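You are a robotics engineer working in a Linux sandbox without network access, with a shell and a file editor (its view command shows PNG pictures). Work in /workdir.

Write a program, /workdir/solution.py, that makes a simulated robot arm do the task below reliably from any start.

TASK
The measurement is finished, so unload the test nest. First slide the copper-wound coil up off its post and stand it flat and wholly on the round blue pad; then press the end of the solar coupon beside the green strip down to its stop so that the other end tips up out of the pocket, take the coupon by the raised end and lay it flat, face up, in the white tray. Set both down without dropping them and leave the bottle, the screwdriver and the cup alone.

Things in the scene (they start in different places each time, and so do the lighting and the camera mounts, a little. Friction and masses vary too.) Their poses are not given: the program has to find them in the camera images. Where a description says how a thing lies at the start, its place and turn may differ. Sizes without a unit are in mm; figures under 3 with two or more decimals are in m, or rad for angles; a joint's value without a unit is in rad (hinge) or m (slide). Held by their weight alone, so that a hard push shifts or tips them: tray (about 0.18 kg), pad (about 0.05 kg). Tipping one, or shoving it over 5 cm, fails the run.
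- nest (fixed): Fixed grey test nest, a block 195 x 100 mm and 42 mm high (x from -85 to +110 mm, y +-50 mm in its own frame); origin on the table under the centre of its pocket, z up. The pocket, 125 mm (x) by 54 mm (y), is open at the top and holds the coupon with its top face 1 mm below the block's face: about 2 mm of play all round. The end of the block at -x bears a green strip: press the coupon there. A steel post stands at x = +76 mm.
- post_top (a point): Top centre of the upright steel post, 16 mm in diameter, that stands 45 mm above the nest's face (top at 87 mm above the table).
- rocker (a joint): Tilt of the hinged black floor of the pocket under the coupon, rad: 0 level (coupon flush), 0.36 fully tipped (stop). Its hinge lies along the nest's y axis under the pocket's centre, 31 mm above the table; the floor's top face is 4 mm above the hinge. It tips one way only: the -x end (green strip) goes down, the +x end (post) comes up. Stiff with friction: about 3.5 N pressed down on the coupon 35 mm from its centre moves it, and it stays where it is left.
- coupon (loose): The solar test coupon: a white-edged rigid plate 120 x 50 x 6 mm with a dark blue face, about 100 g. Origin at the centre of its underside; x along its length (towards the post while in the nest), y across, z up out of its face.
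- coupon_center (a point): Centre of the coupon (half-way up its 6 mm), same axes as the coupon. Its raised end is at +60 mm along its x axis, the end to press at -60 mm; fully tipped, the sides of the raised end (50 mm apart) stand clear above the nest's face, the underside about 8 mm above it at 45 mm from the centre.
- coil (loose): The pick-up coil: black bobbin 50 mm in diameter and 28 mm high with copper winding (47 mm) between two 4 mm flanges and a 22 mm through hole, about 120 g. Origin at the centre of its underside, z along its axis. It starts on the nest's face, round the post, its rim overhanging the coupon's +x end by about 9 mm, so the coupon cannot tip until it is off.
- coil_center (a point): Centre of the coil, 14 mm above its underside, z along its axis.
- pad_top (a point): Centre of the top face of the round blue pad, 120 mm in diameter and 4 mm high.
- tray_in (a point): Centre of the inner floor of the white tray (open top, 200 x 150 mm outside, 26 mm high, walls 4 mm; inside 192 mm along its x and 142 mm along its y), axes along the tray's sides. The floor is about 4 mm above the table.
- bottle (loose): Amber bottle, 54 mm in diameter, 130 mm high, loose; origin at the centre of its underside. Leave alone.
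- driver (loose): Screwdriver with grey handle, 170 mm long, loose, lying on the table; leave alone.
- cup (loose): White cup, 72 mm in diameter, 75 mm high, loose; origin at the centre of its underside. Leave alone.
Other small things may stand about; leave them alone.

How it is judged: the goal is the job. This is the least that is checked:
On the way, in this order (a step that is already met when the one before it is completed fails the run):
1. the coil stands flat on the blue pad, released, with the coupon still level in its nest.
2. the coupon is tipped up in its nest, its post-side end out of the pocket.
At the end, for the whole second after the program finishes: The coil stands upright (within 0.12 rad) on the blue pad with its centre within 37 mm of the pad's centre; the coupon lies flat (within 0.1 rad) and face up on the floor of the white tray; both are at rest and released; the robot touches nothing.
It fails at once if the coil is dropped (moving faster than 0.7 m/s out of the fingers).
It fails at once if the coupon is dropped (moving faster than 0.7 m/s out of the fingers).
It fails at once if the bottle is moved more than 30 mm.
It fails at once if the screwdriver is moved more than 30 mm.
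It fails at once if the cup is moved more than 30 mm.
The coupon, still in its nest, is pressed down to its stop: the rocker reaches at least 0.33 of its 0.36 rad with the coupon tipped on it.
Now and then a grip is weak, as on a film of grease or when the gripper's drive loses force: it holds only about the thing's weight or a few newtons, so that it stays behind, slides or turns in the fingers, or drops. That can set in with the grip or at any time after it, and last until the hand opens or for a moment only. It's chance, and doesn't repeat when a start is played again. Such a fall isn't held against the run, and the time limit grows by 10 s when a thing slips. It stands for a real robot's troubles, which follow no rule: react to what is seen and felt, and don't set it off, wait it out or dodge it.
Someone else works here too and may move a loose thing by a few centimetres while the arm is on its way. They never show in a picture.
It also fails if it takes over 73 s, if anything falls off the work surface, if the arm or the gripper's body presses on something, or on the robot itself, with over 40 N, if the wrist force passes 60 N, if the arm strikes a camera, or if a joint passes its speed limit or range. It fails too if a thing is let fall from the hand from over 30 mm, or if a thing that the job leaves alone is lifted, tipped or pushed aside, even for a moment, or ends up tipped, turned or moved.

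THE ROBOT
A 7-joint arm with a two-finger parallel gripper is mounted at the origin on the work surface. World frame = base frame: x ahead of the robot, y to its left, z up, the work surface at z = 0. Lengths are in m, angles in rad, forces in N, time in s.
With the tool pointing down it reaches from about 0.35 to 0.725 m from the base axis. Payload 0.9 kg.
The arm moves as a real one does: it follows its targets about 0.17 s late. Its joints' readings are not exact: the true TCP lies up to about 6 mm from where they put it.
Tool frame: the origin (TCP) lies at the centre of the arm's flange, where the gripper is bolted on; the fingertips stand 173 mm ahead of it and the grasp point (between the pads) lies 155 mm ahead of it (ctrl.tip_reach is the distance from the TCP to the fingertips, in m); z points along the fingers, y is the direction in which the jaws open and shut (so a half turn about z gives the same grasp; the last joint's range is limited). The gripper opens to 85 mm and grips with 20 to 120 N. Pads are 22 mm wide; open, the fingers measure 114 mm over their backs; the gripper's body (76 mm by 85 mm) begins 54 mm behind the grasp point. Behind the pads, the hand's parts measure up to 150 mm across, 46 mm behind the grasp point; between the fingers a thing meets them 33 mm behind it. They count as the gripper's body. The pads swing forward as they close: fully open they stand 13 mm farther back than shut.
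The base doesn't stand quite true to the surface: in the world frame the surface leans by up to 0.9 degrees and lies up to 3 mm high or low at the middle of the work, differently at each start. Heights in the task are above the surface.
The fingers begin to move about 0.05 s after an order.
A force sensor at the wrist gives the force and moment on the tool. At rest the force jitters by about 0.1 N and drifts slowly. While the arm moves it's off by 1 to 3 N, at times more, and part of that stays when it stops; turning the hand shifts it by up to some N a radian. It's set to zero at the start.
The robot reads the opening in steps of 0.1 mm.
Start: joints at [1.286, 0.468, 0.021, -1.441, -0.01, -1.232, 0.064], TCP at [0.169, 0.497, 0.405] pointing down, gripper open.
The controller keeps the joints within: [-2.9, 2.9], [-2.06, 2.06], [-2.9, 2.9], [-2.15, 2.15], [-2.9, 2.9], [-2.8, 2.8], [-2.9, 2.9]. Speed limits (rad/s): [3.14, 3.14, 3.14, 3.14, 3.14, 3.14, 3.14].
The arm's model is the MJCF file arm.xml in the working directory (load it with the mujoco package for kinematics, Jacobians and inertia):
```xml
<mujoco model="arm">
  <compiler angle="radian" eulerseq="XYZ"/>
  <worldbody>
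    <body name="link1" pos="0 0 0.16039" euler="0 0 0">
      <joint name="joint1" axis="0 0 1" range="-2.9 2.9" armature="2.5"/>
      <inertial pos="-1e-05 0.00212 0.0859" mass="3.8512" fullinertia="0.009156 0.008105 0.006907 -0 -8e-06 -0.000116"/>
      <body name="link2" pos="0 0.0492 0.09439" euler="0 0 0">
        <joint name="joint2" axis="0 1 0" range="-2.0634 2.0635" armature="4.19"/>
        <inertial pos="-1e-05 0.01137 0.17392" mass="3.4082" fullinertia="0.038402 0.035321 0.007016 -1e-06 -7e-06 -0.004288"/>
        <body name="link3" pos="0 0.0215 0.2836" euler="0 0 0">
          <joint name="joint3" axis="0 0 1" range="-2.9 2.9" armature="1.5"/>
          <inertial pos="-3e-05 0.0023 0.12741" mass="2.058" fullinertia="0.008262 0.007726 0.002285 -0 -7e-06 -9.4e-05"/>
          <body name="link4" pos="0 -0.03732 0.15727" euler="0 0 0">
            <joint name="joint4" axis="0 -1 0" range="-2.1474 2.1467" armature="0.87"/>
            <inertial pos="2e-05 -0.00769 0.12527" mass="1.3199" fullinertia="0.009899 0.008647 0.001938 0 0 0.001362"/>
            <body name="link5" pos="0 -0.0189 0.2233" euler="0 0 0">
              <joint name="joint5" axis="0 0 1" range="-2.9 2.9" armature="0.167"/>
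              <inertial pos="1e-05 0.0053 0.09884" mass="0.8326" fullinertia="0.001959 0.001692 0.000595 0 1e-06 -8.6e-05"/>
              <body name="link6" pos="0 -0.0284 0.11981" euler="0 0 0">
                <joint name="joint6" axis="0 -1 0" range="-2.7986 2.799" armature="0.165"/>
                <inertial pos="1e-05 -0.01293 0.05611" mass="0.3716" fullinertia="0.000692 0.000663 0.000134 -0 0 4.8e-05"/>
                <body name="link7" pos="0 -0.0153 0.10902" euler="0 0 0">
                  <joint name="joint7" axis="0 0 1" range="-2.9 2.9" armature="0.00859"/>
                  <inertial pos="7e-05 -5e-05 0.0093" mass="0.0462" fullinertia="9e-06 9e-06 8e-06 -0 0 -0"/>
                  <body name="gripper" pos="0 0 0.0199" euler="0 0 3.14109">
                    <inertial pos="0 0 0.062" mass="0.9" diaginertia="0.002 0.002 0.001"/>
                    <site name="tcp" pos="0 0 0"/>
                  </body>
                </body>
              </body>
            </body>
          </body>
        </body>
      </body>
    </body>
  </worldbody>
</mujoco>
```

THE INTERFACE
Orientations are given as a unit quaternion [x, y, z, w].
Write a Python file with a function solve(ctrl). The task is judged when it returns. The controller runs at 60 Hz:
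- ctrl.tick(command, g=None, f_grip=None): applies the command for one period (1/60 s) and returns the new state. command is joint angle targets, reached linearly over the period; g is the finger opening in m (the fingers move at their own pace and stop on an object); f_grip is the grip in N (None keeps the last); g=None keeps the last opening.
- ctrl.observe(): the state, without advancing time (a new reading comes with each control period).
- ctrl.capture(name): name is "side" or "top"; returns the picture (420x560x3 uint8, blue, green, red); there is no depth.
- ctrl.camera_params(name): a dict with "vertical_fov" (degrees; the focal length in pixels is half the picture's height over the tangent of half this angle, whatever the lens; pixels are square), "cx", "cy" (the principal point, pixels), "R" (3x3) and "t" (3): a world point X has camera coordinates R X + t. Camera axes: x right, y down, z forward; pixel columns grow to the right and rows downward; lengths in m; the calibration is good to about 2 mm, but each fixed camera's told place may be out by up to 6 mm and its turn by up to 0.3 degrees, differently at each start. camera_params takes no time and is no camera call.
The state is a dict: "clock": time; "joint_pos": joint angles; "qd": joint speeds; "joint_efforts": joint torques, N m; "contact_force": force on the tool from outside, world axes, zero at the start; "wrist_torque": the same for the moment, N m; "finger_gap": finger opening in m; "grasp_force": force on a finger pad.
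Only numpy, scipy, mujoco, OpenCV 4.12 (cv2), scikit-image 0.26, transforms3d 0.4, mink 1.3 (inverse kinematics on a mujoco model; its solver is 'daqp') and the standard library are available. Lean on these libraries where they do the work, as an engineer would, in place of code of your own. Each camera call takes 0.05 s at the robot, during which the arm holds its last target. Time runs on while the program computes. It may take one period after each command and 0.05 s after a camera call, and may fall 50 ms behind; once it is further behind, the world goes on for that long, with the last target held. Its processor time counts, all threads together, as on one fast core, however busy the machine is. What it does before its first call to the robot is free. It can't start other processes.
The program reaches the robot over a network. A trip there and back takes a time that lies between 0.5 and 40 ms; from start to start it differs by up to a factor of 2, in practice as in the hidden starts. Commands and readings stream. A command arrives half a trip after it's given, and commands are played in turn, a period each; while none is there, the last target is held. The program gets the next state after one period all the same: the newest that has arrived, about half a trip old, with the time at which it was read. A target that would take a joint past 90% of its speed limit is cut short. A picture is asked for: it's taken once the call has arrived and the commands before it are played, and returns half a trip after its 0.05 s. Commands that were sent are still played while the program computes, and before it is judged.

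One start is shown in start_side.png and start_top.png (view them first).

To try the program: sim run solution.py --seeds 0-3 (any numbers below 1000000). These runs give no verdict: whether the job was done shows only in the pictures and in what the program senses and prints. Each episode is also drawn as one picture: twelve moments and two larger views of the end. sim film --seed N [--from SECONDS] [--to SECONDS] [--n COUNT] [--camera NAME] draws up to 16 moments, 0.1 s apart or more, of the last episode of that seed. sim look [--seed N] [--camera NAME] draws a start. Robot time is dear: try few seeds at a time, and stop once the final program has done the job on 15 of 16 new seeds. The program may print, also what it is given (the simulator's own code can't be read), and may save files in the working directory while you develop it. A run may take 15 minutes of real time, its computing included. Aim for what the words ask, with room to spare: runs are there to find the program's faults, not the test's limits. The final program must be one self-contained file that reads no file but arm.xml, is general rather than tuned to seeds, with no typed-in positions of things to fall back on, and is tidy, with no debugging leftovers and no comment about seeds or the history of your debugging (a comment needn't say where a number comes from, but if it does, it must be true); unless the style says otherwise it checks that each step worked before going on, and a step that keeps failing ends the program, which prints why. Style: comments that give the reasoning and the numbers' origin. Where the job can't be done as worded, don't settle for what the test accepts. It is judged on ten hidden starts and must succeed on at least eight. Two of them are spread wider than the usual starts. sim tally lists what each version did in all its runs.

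View /workdir/start_side.png

View /workdir/start_top.png

```bash
cd /workdir; ls -la; sim --help; sim run --help; sim look --help; sim film --help; nproc; python -V
```

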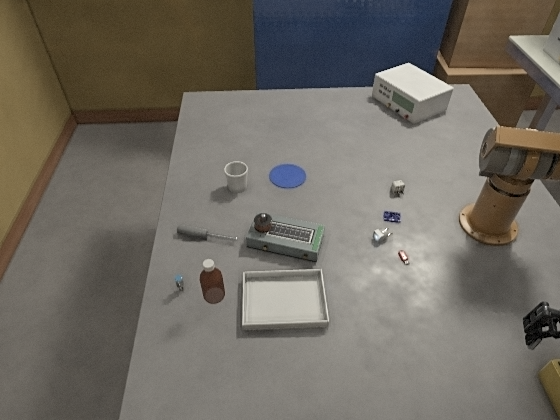

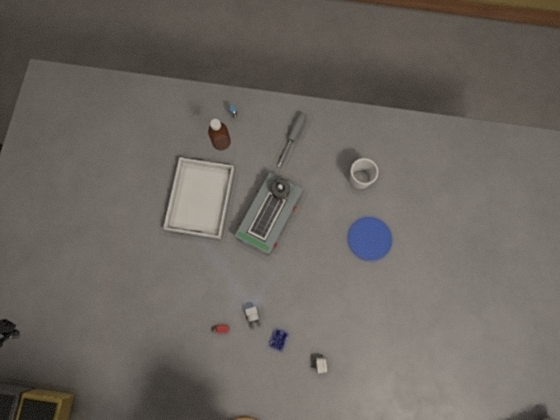

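```text
total 588
drwxr-xr-x  3 agent agent   4096 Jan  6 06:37 .
drwxr-xr-x 23 root  root    4096 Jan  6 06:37 ..
-rw-r--r--  1 agent agent   2383 Jan  1  1970 arm.xml
drwxr-xr-x  2 agent agent   4096 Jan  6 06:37 pics
-rw-r--r--  1 agent agent 304427 Jan  1  1970 start_side.png
-rw-r--r--  1 agent agent 278000 Jan  1  1970 start_top.png
usage: sim [-h] {run,look,film,tally} ...

positional arguments:
  {run,look,film,tally}

options:
  -h, --help            show this help message and exit
usage: sim run [-h] [--seeds SEEDS] [--film] program

positional arguments:
  program

options:
  -h, --help     show this help message and exit
  --seeds SEEDS
  --film
usage: sim look [-h] [--seed SEED] [--camera CAMERA]

options:
  -h, --help       show this help message and exit
  --seed SEED
  --camera CAMERA
usage: sim film [-h] [--seed SEED] [--from START] [--to STOP] [--n N]
                [--camera CAMERA]

options:
  -h, --help       show this help message and exit
  --seed SEED
  --from START
  --to STOP
  --n N
  --camera CAMERA
4
Python 3.13.15
```

```bash
cd /workdir; mkdir -p data; cat > grab.py <<'E'
import numpy as np, cv2, pickle, time, os
def solve(ctrl):
    d={}
    for n in ('side','top'):
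        d[n]=[ctrl.capture(n) for _ in range(3)]; d[n+'_p']=ctrl.camera_params(n)
    d['s']=ctrl.observe()
    k=len(os.listdir('data'))
    pickle.dump(d,open('data/g%03d.pkl'%k,'wb'))
    print(k,d['side_p'],d['top_p'],d['s'],ctrl.tip_reach, [a for a in dir(ctrl) if a[0]!='_'])
E
time sim run grab.py --seeds 0-3; ls data pics; time sim look --seed 5
```

```text
seed 0: ran (1.73 s)
  peaks (forces smoothed over 0.04 s; joint_speed as a share of its limit): {'wrist_N': 0.07, 'joint_speed': 0.0}
  printed:
    0 {'vertical_fov': 52.79508150711191, 'cx': 279.54303066602347, 'cy': 209.79291641635157, 'R': array([[-0.9983695 ,  0.05457514,  0.01673021],
           [ 0.02606289,  0.69658143, -0.71700421],
           [-0.05078456, -0.7153991 , -0.69686804]]), 't': array([0.59556183, 0.06213557, 1.20653696])} {'vertical_fov': 49.66247859396557, 'cx': 281.42262940552786, 'cy': 201.32605895551424, 'R': array([[-0.02408742, -0.99965358, -0.01060692],
           [-0.97397979,  0.02585782, -0.22515491],
           [ 0.22535118,  0.00490752, -0.97426524]]), 't': array([-0.01604925,  0.59894631,  1.0881802 ])} {'clock': 0.425, 'joint_pos': array([ 1.28639966,  0.46855286,  0.02055685, -1.44210933, -0.00968604,
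           -1.23199668,  0.06439959]), 'qd': array([ 0.00116678, -0.0029586 , -0.00084532, -0.00045155,  0.00227288,
            0.00048648, -0.00078619]), 'joint_efforts': array([-3.93336344e-02, -2.82003043e+01, -9.54447901e-01,  8.22764643e+00,
           -4.84743659e-01, -5.14365839e-03,  6.12779277e-02]), 'contact_force': array([-0.08747804, -0.07282286,  0.10209711]), 'wrist_torque': array([-0.00679258,  0.0044618 , -0.00132084]), 'grasp_force': 0.0, 'finger_gap': 0.08534599999999999} 0.1734 ['IKError', 'camera_params', 'capture', 'observe', 'tick', 'tip_reach']
seed 1: ran (1.72 s)
  peaks (forces smoothed over 0.04 s; joint_speed as a share of its limit): {'wrist_N': 0.02, 'joint_speed': 0.0}
  printed:
    2 {'vertical_fov': 52.79508150711191, 'cx': 279.54303066602347, 'cy': 209.79291641635157, 'R': array([[-0.99604548,  0.08879015, -0.00311582],
           [ 0.06389978,  0.69157849, -0.71946925],
           [-0.06172695, -0.7168232 , -0.6945173 ]]), 't': array([0.59272918, 0.02975143, 1.23169393])} {'vertical_fov': 49.66247859396557, 'cx': 281.42262940552786, 'cy': 201.32605895551424, 'R': array([[-3.85832056e-02, -9.99218215e-01, -8.61946447e-03],
           [-9.74508342e-01,  3.95340902e-02, -2.20840545e-01],
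           [ 2.21008658e-01, -1.20996139e-04, -9.75271838e-01]]), 't': array([0.00809941, 0.59572643, 1.11226741])} {'clock': 0.4083, 'joint_pos': array([ 1.28641027,  0.46904238,  0.02056422, -1.44211878, -0.00968703,
           -1.23200094,  0.06439827]), 'qd': array([ 5.31853017e-04, -1.45218799e-03, -7.75057089e-04, -9.50909291e-04,
           -9.56679644e-04,  2.00419428e-05, -1.43002231e-03]), 'joint_efforts': array([ -0.25731973, -21.24343883,  -1.01159818,   8.29598217,
            -0.52424528,  -0.05927298,   0.04522807]), 'contact_force': array([-0.00185752, -0.00448795,  0.05153779]), 'wrist_torque': array([-0.00083744,  0.00038454, -0.0006718 ]), 'grasp_force': 0.0, 'finger_gap': 0.08534599999999999} 0.1734 ['IKError', 'camera_params', 'capture', 'observe', 'tick', 'tip_reach']
seed 2: ran (1.68 s)
  peaks (forces smoothed over 0.04 s; joint_speed as a share of its limit): {'wrist_N': 0.06, 'joint_speed': 0.0}
  printed:
    1 {'vertical_fov': 52.79508150711191, 'cx': 279.54303066602347, 'cy': 209.79291641635157, 'R': array([[-9.99095318e-01,  4.25268277e-02,  1.22379518e-04],
           [ 2.99389756e-02,  7.05403105e-01, -7.08173790e-01],
           [-3.02027117e-02, -7.07529454e-01, -7.06038149e-01]]), 't': array([0.61260648, 0.05849756, 1.23075829])} {'vertical_fov': 49.66247859396557, 'cx': 281.42262940552786, 'cy': 201.32605895551424, 'R': array([[-0.09566598, -0.99538227, -0.00788399],
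           [-0.96819053,  0.0948864 , -0.23152468],
           [ 0.23120364, -0.01451583, -0.97279708]]), 't': array([0.02900375, 0.60072791, 1.10829332])} {'clock': 0.375, 'joint_pos': array([ 1.28639617,  0.46874567,  0.02055665, -1.44211318, -0.0096875 ,
           -1.23199258,  0.06439836]), 'qd': array([-0.00026403, -0.00480486,  0.00044154,  0.00057867, -0.00099774,
           -0.00112597, -0.00135832]), 'joint_efforts': array([-6.00316934e-02, -2.84763974e+01, -9.49856144e-01,  8.21680663e+00,
           -4.49313227e-01, -3.50673676e-02,  1.19679015e-02]), 'contact_force': array([ 0.10934655,  0.05034547, -0.17062639]), 'wrist_torque': array([ 0.00670712, -0.00130766,  0.00460155]), 'grasp_force': 0.0, 'finger_gap': 0.08534599999999999} 0.1734 ['IKError', 'camera_params', 'capture', 'observe', 'tick', 'tip_reach']
seed 3: ran (1.72 s)
  peaks (forces smoothed over 0.04 s; joint_speed as a share of its limit): {'wrist_N': 0.02, 'joint_speed': 0.0}
  printed:
    3 {'vertical_fov': 52.79508150711191, 'cx': 279.54303066602347, 'cy': 209.79291641635157, 'R': array([[-0.9984186 ,  0.05559894, -0.00831046],
           [ 0.04359553,  0.67242573, -0.7388796 ],
           [-0.03549276, -0.73807343, -0.67378622]]), 't': array([0.58158384, 0.06680043, 1.20856991])} {'vertical_fov': 49.66247859396557, 'cx': 281.42262940552786, 'cy': 201.32605895551424, 'R': array([[ 0.08987217, -0.99594076,  0.00500028],
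           [-0.97278425, -0.08885698, -0.21399823],
           [ 0.21357387,  0.01436829, -0.97682125]]), 't': array([-0.05672252,  0.57516625,  1.11588552])} {'clock': 0.4083, 'joint_pos': array([ 1.28638847,  0.46905461,  0.02054611, -1.44211112, -0.00969455,
           -1.23199634,  0.06439785]), 'qd': array([-5.60190963e-05, -1.12525386e-03, -9.29869746e-04, -5.08051600e-04,
            6.52486842e-04,  9.68996972e-05, -1.86990977e-04]), 'joint_efforts': array([ 3.57969975e-01, -2.14913652e+01, -7.52502418e-01,  8.18279610e+00,
           -4.97010108e-01, -1.51717713e-02,  1.09409424e-02]), 'contact_force': array([-0.00147116,  0.00290906,  0.01443976]), 'wrist_torque': array([-0.00195741, -0.00191289, -0.0030348 ]), 'grasp_force': 0.0, 'finger_gap': 0.08534599999999999} 0.1734 ['IKError', 'camera_params', 'capture', 'observe', 'tick', 'tip_reach']
4 run
data:
g000.pkl
g001.pkl
g002.pkl
g003.pkl

pics:
picture: /workdir/pics/look_1.png

real	0m4.659s
user	0m0.024s
sys	0m0.006s

real	0m1.794s
user	0m0.024s
sys	0m0.009s
```

```bash
cd /workdir; sed -i 's/    k=len.*/    k=int(abs(d["top_p"]["t"][0])*1e7)%100000/; s/g%03d/h%05d/; s/    print.*/    print(k)/' grab.py; sim run grab.py --seeds 4-15 | grep -v peaks | tr '\n' ' '; cat > mont.py <<'E'
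import pickle,glob,cv2,numpy as np
fs=sorted(glob.glob('data/*.pkl'))
for n in('top','side'):
    ims=[pickle.load(open(f,'rb'))[n][0].copy() for f in fs]
    for i,f in zip(ims,fs): cv2.putText(i,f[5:-4],(5,20),0,.6,(0,255,255),1)
    cv2.imwrite(f'm_{n}.png',np.vstack([np.hstack(ims[i:i+4]) for i in range(0,16,4)]))
E
python mont.py
```

View /workdir/m_top.png

View /workdir/m_side.png

```text
seed 4: ran (1.72 s)   printed:     6072 seed 5: ran (1.74 s)   printed:     22755 seed 6: ran (1.71 s)   printed:     68495 seed 7: ran (1.67 s)   printed:     70610 seed 8: ran (1.69 s)   printed:     89055 seed 9: ran (1.69 s)   printed:     41038 seed 10: ran (1.68 s)   printed:     85952 seed 11: ran (1.71 s)   printed:     12683 seed 12: ran (1.74 s)   printed:     80190 seed 13: ran (1.73 s)   printed:     59531 seed 14: ran (1.7 s)   printed:     90874 seed 15: ran (1.67 s)   printed:     55673 12 run
```

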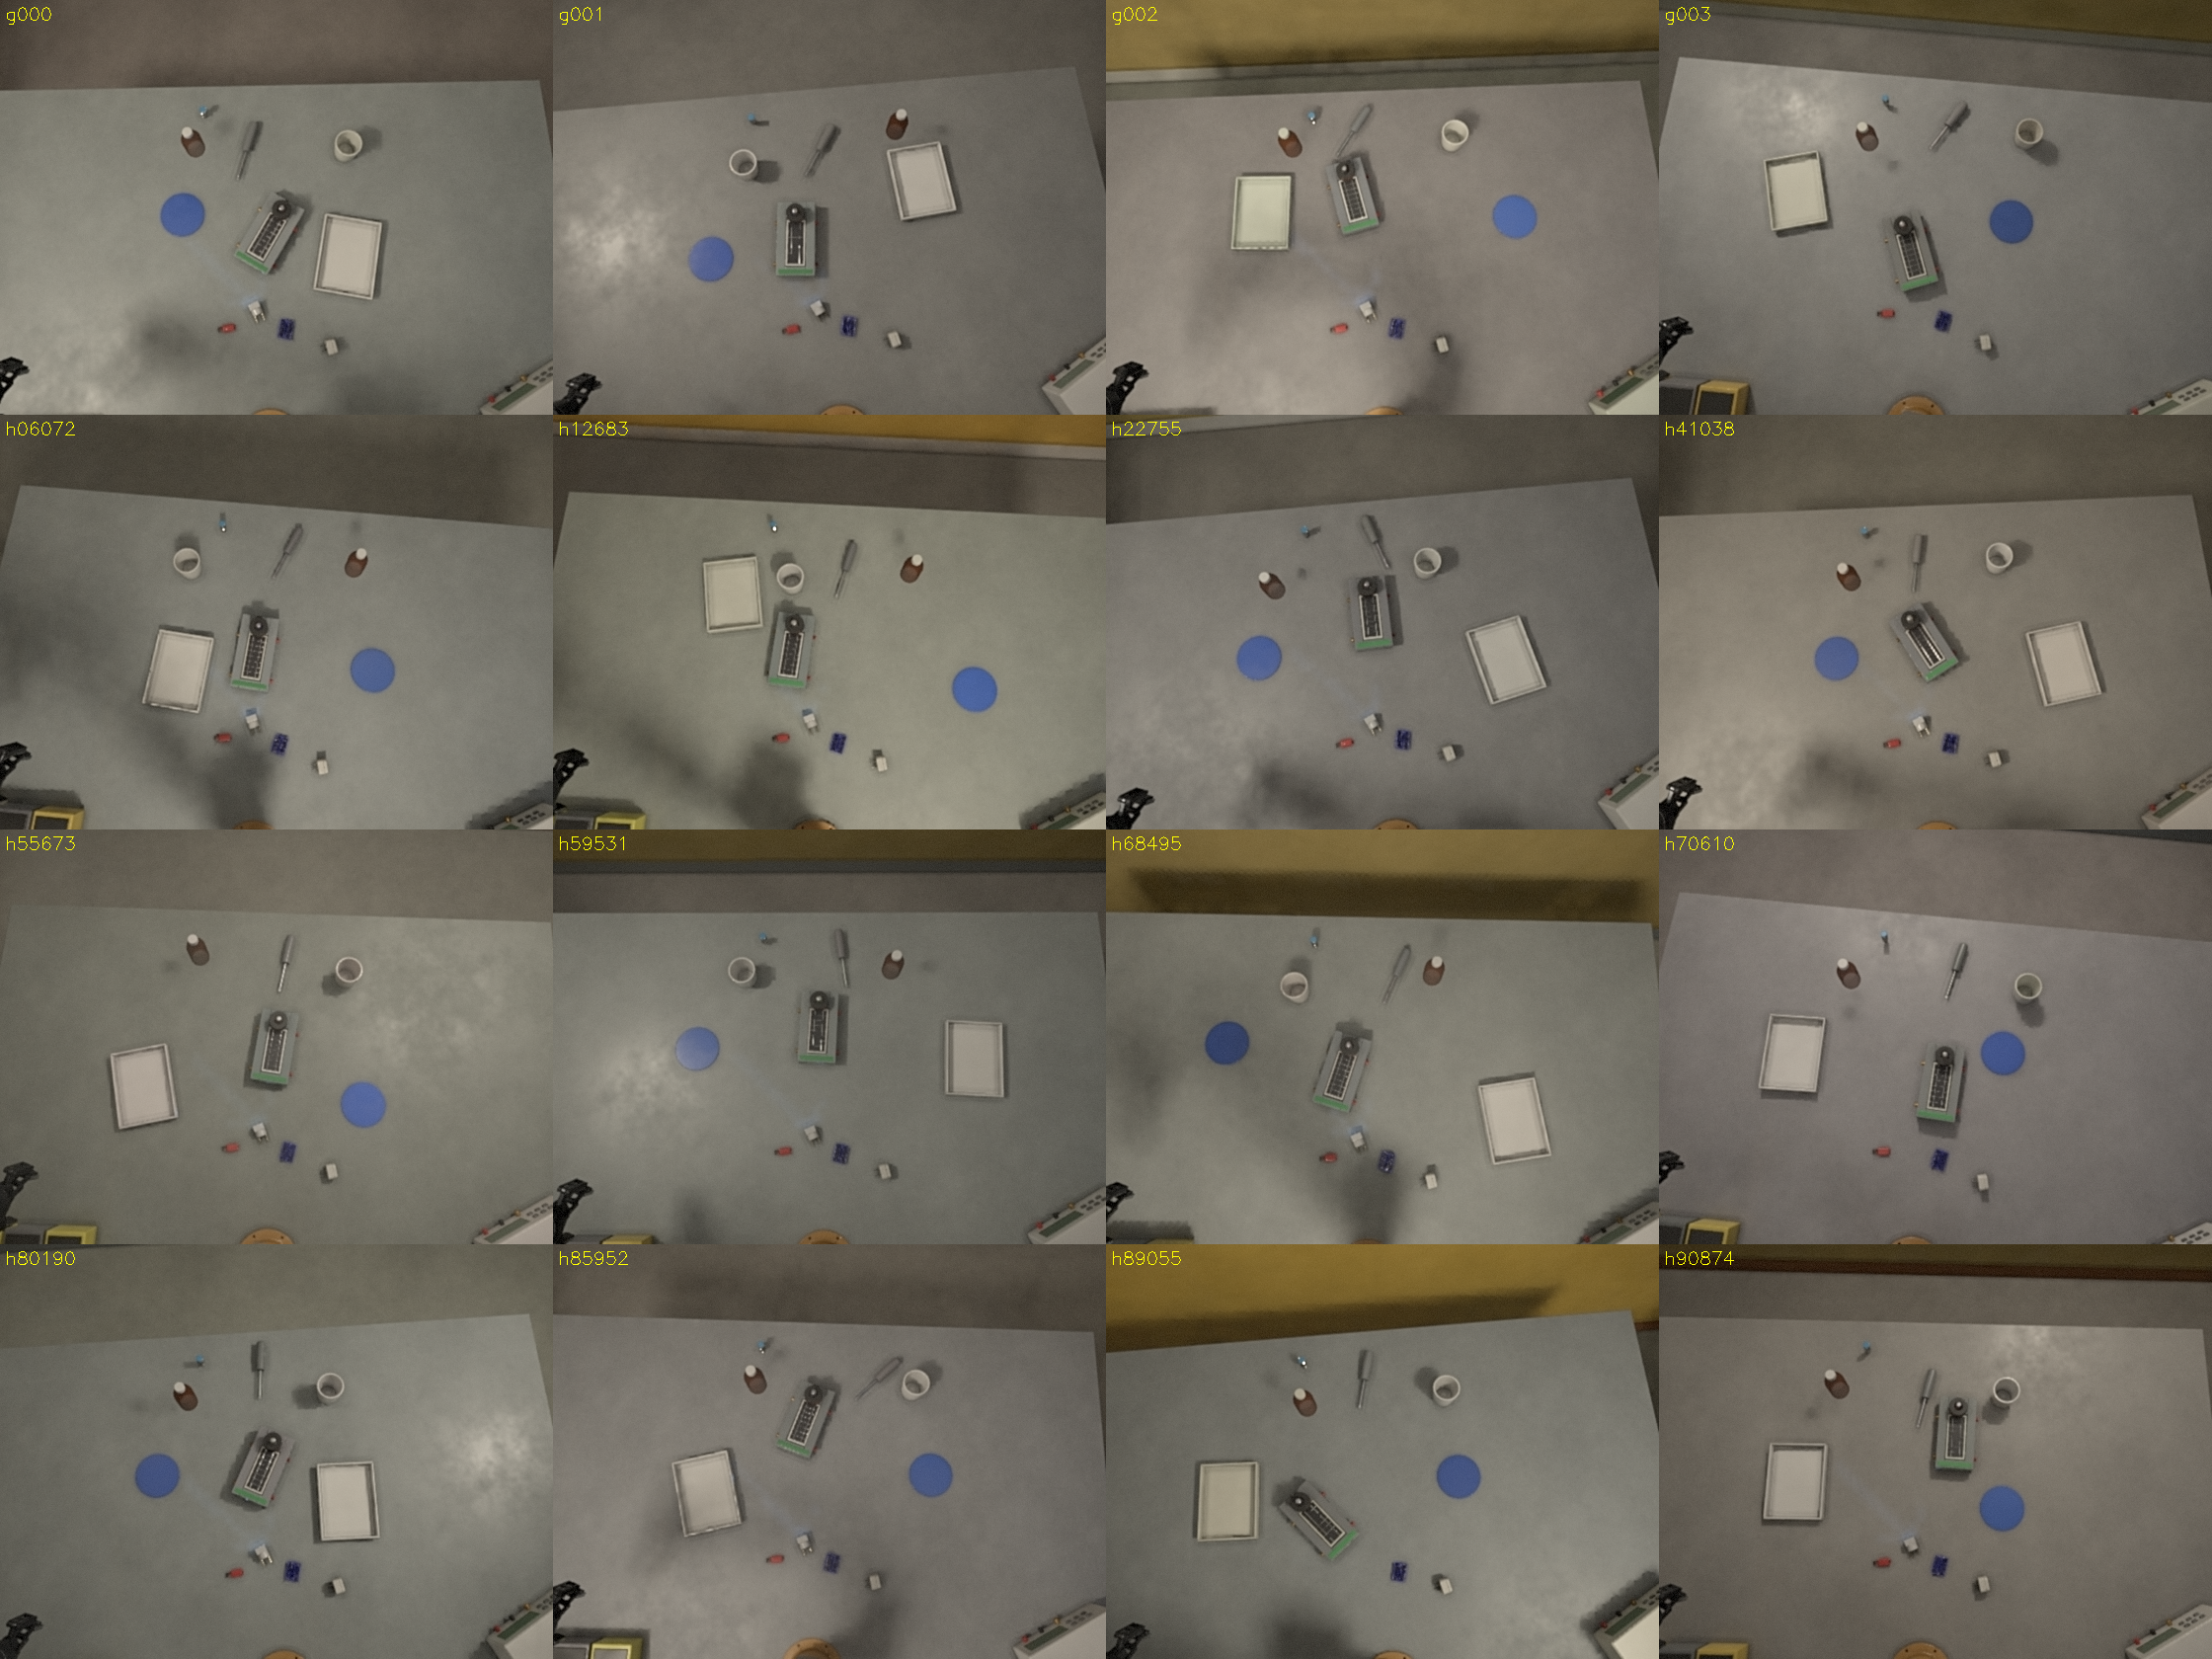

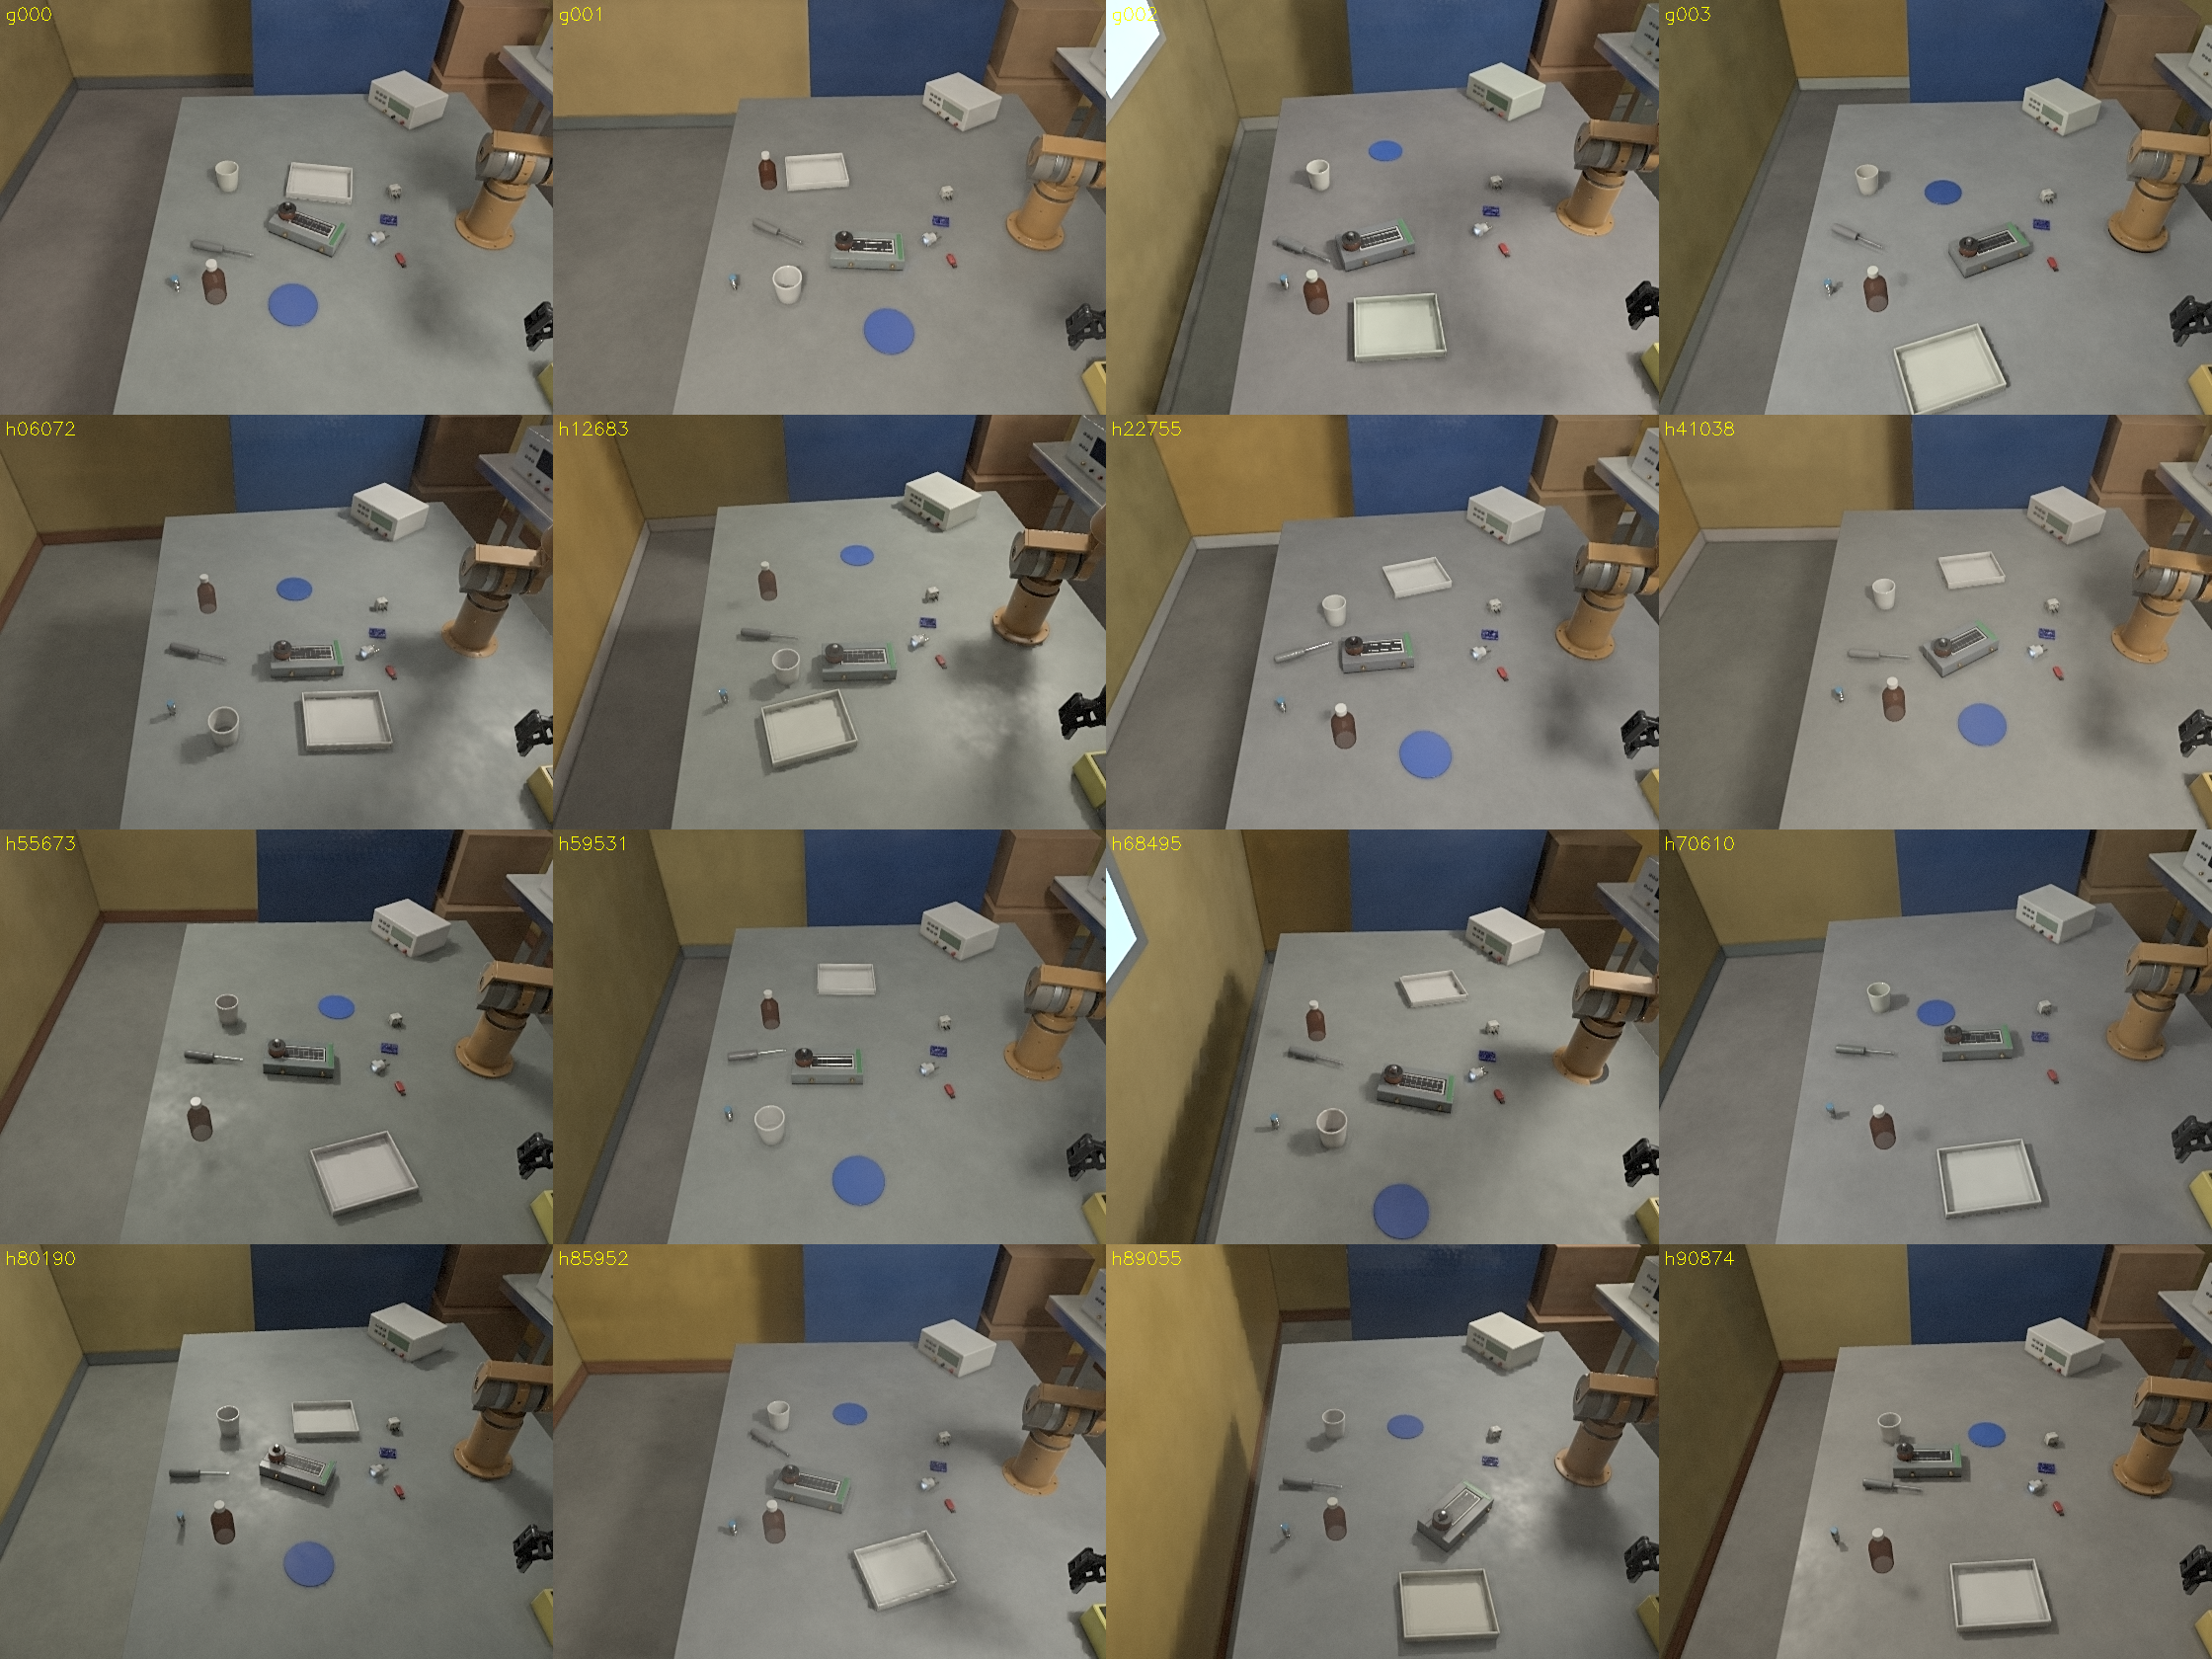

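```bash
cd /workdir; cat > z.py <<'E'
import pickle,glob,cv2,numpy as np
fs=sorted(glob.glob('data/*.pkl'))
def proj(p,X):
    f=210/np.tan(np.radians(p['vertical_fov'])/2); c=X@p['R'].T+p['t']
    return np.stack([p['cx']+f*c[...,0]/c[...,2],p['cy']+f*c[...,1]/c[...,2]],-1)
def ortho(im,p,c,z,h=.14,res=.0005):
    a=np.arange(-h,h,res); X,Y=np.meshgrid(c[0]+a,c[1]-a)
    uv=proj(p,np.stack([X,Y,X*0+z],-1)).astype('f4'); return cv2.remap(im,uv[...,0],uv[...,1],cv2.INTER_CUBIC)
rows=[]
for f in [fs[i] for i in (0,1,4,14,12,6)]:
    d=pickle.load(open(f,'rb'))
    print(f,[-d[n+'_p']['R'].T@d[n+'_p']['t'] for n in('top','side')], np.std(d['top'][0].astype(float)-d['top'][1]),np.std(d['side'][0].astype(float)-d['side'][1]))
    o=ortho(d['top'][0],d['top_p'],(.55,0),.042,.2,.002).astype(float)
    g=cv2.GaussianBlur(o[...,1]-np.maximum(o[...,0],o[...,2]),(0,0),2); i,j=np.unravel_index(g.argmax(),g.shape)
    c=(.35+j*.002+.08,.2-i*.002)
    rows.append(np.hstack([ortho(np.mean(d[n],0).astype('u1'),d[n+'_p'],c,.042) for n in('top','side')]))
cv2.imwrite('z.png',np.vstack([np.hstack(rows[i:i+2]) for i in (0,2,4)]))
E
python z.py
```

View /workdir/z.png

```text
data/g000.pkl [array([ 0.33775233, -0.0368714 ,  1.19486162]), array([0.65424478, 0.7873701 , 0.87538463])] 2.6483441959212386 2.9757763150575673
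data/g001.pkl [array([ 0.32815228, -0.01204329,  1.21745651]), array([0.64747315, 0.80348118, 0.91031377])] 2.7731822409449873 2.76796584159307
data/h06072.pkl [array([ 0.33174447, -0.026198  ,  1.22199431]), array([0.67711605, 0.78420732, 0.8950373 ])] 2.855250918127523 3.2316756053185
data/h89055.pkl [array([ 0.35820476, -0.00634943,  1.21011252]), array([0.67333927, 0.79743197, 0.90286496])] 2.8252806155364616 3.1466647722914676
data/h80190.pkl [array([ 3.27638837e-01, -1.03995390e-03,  1.20516016e+00]), array([0.62818677, 0.81991109, 0.894092  ])] 2.6837992397725885 3.3955075113112465
data/h22755.pkl [array([ 0.33022405, -0.01999782,  1.20363744]), array([0.63686142, 0.79419048, 0.89550573])] 2.8283956829800263 2.814745357842689
```

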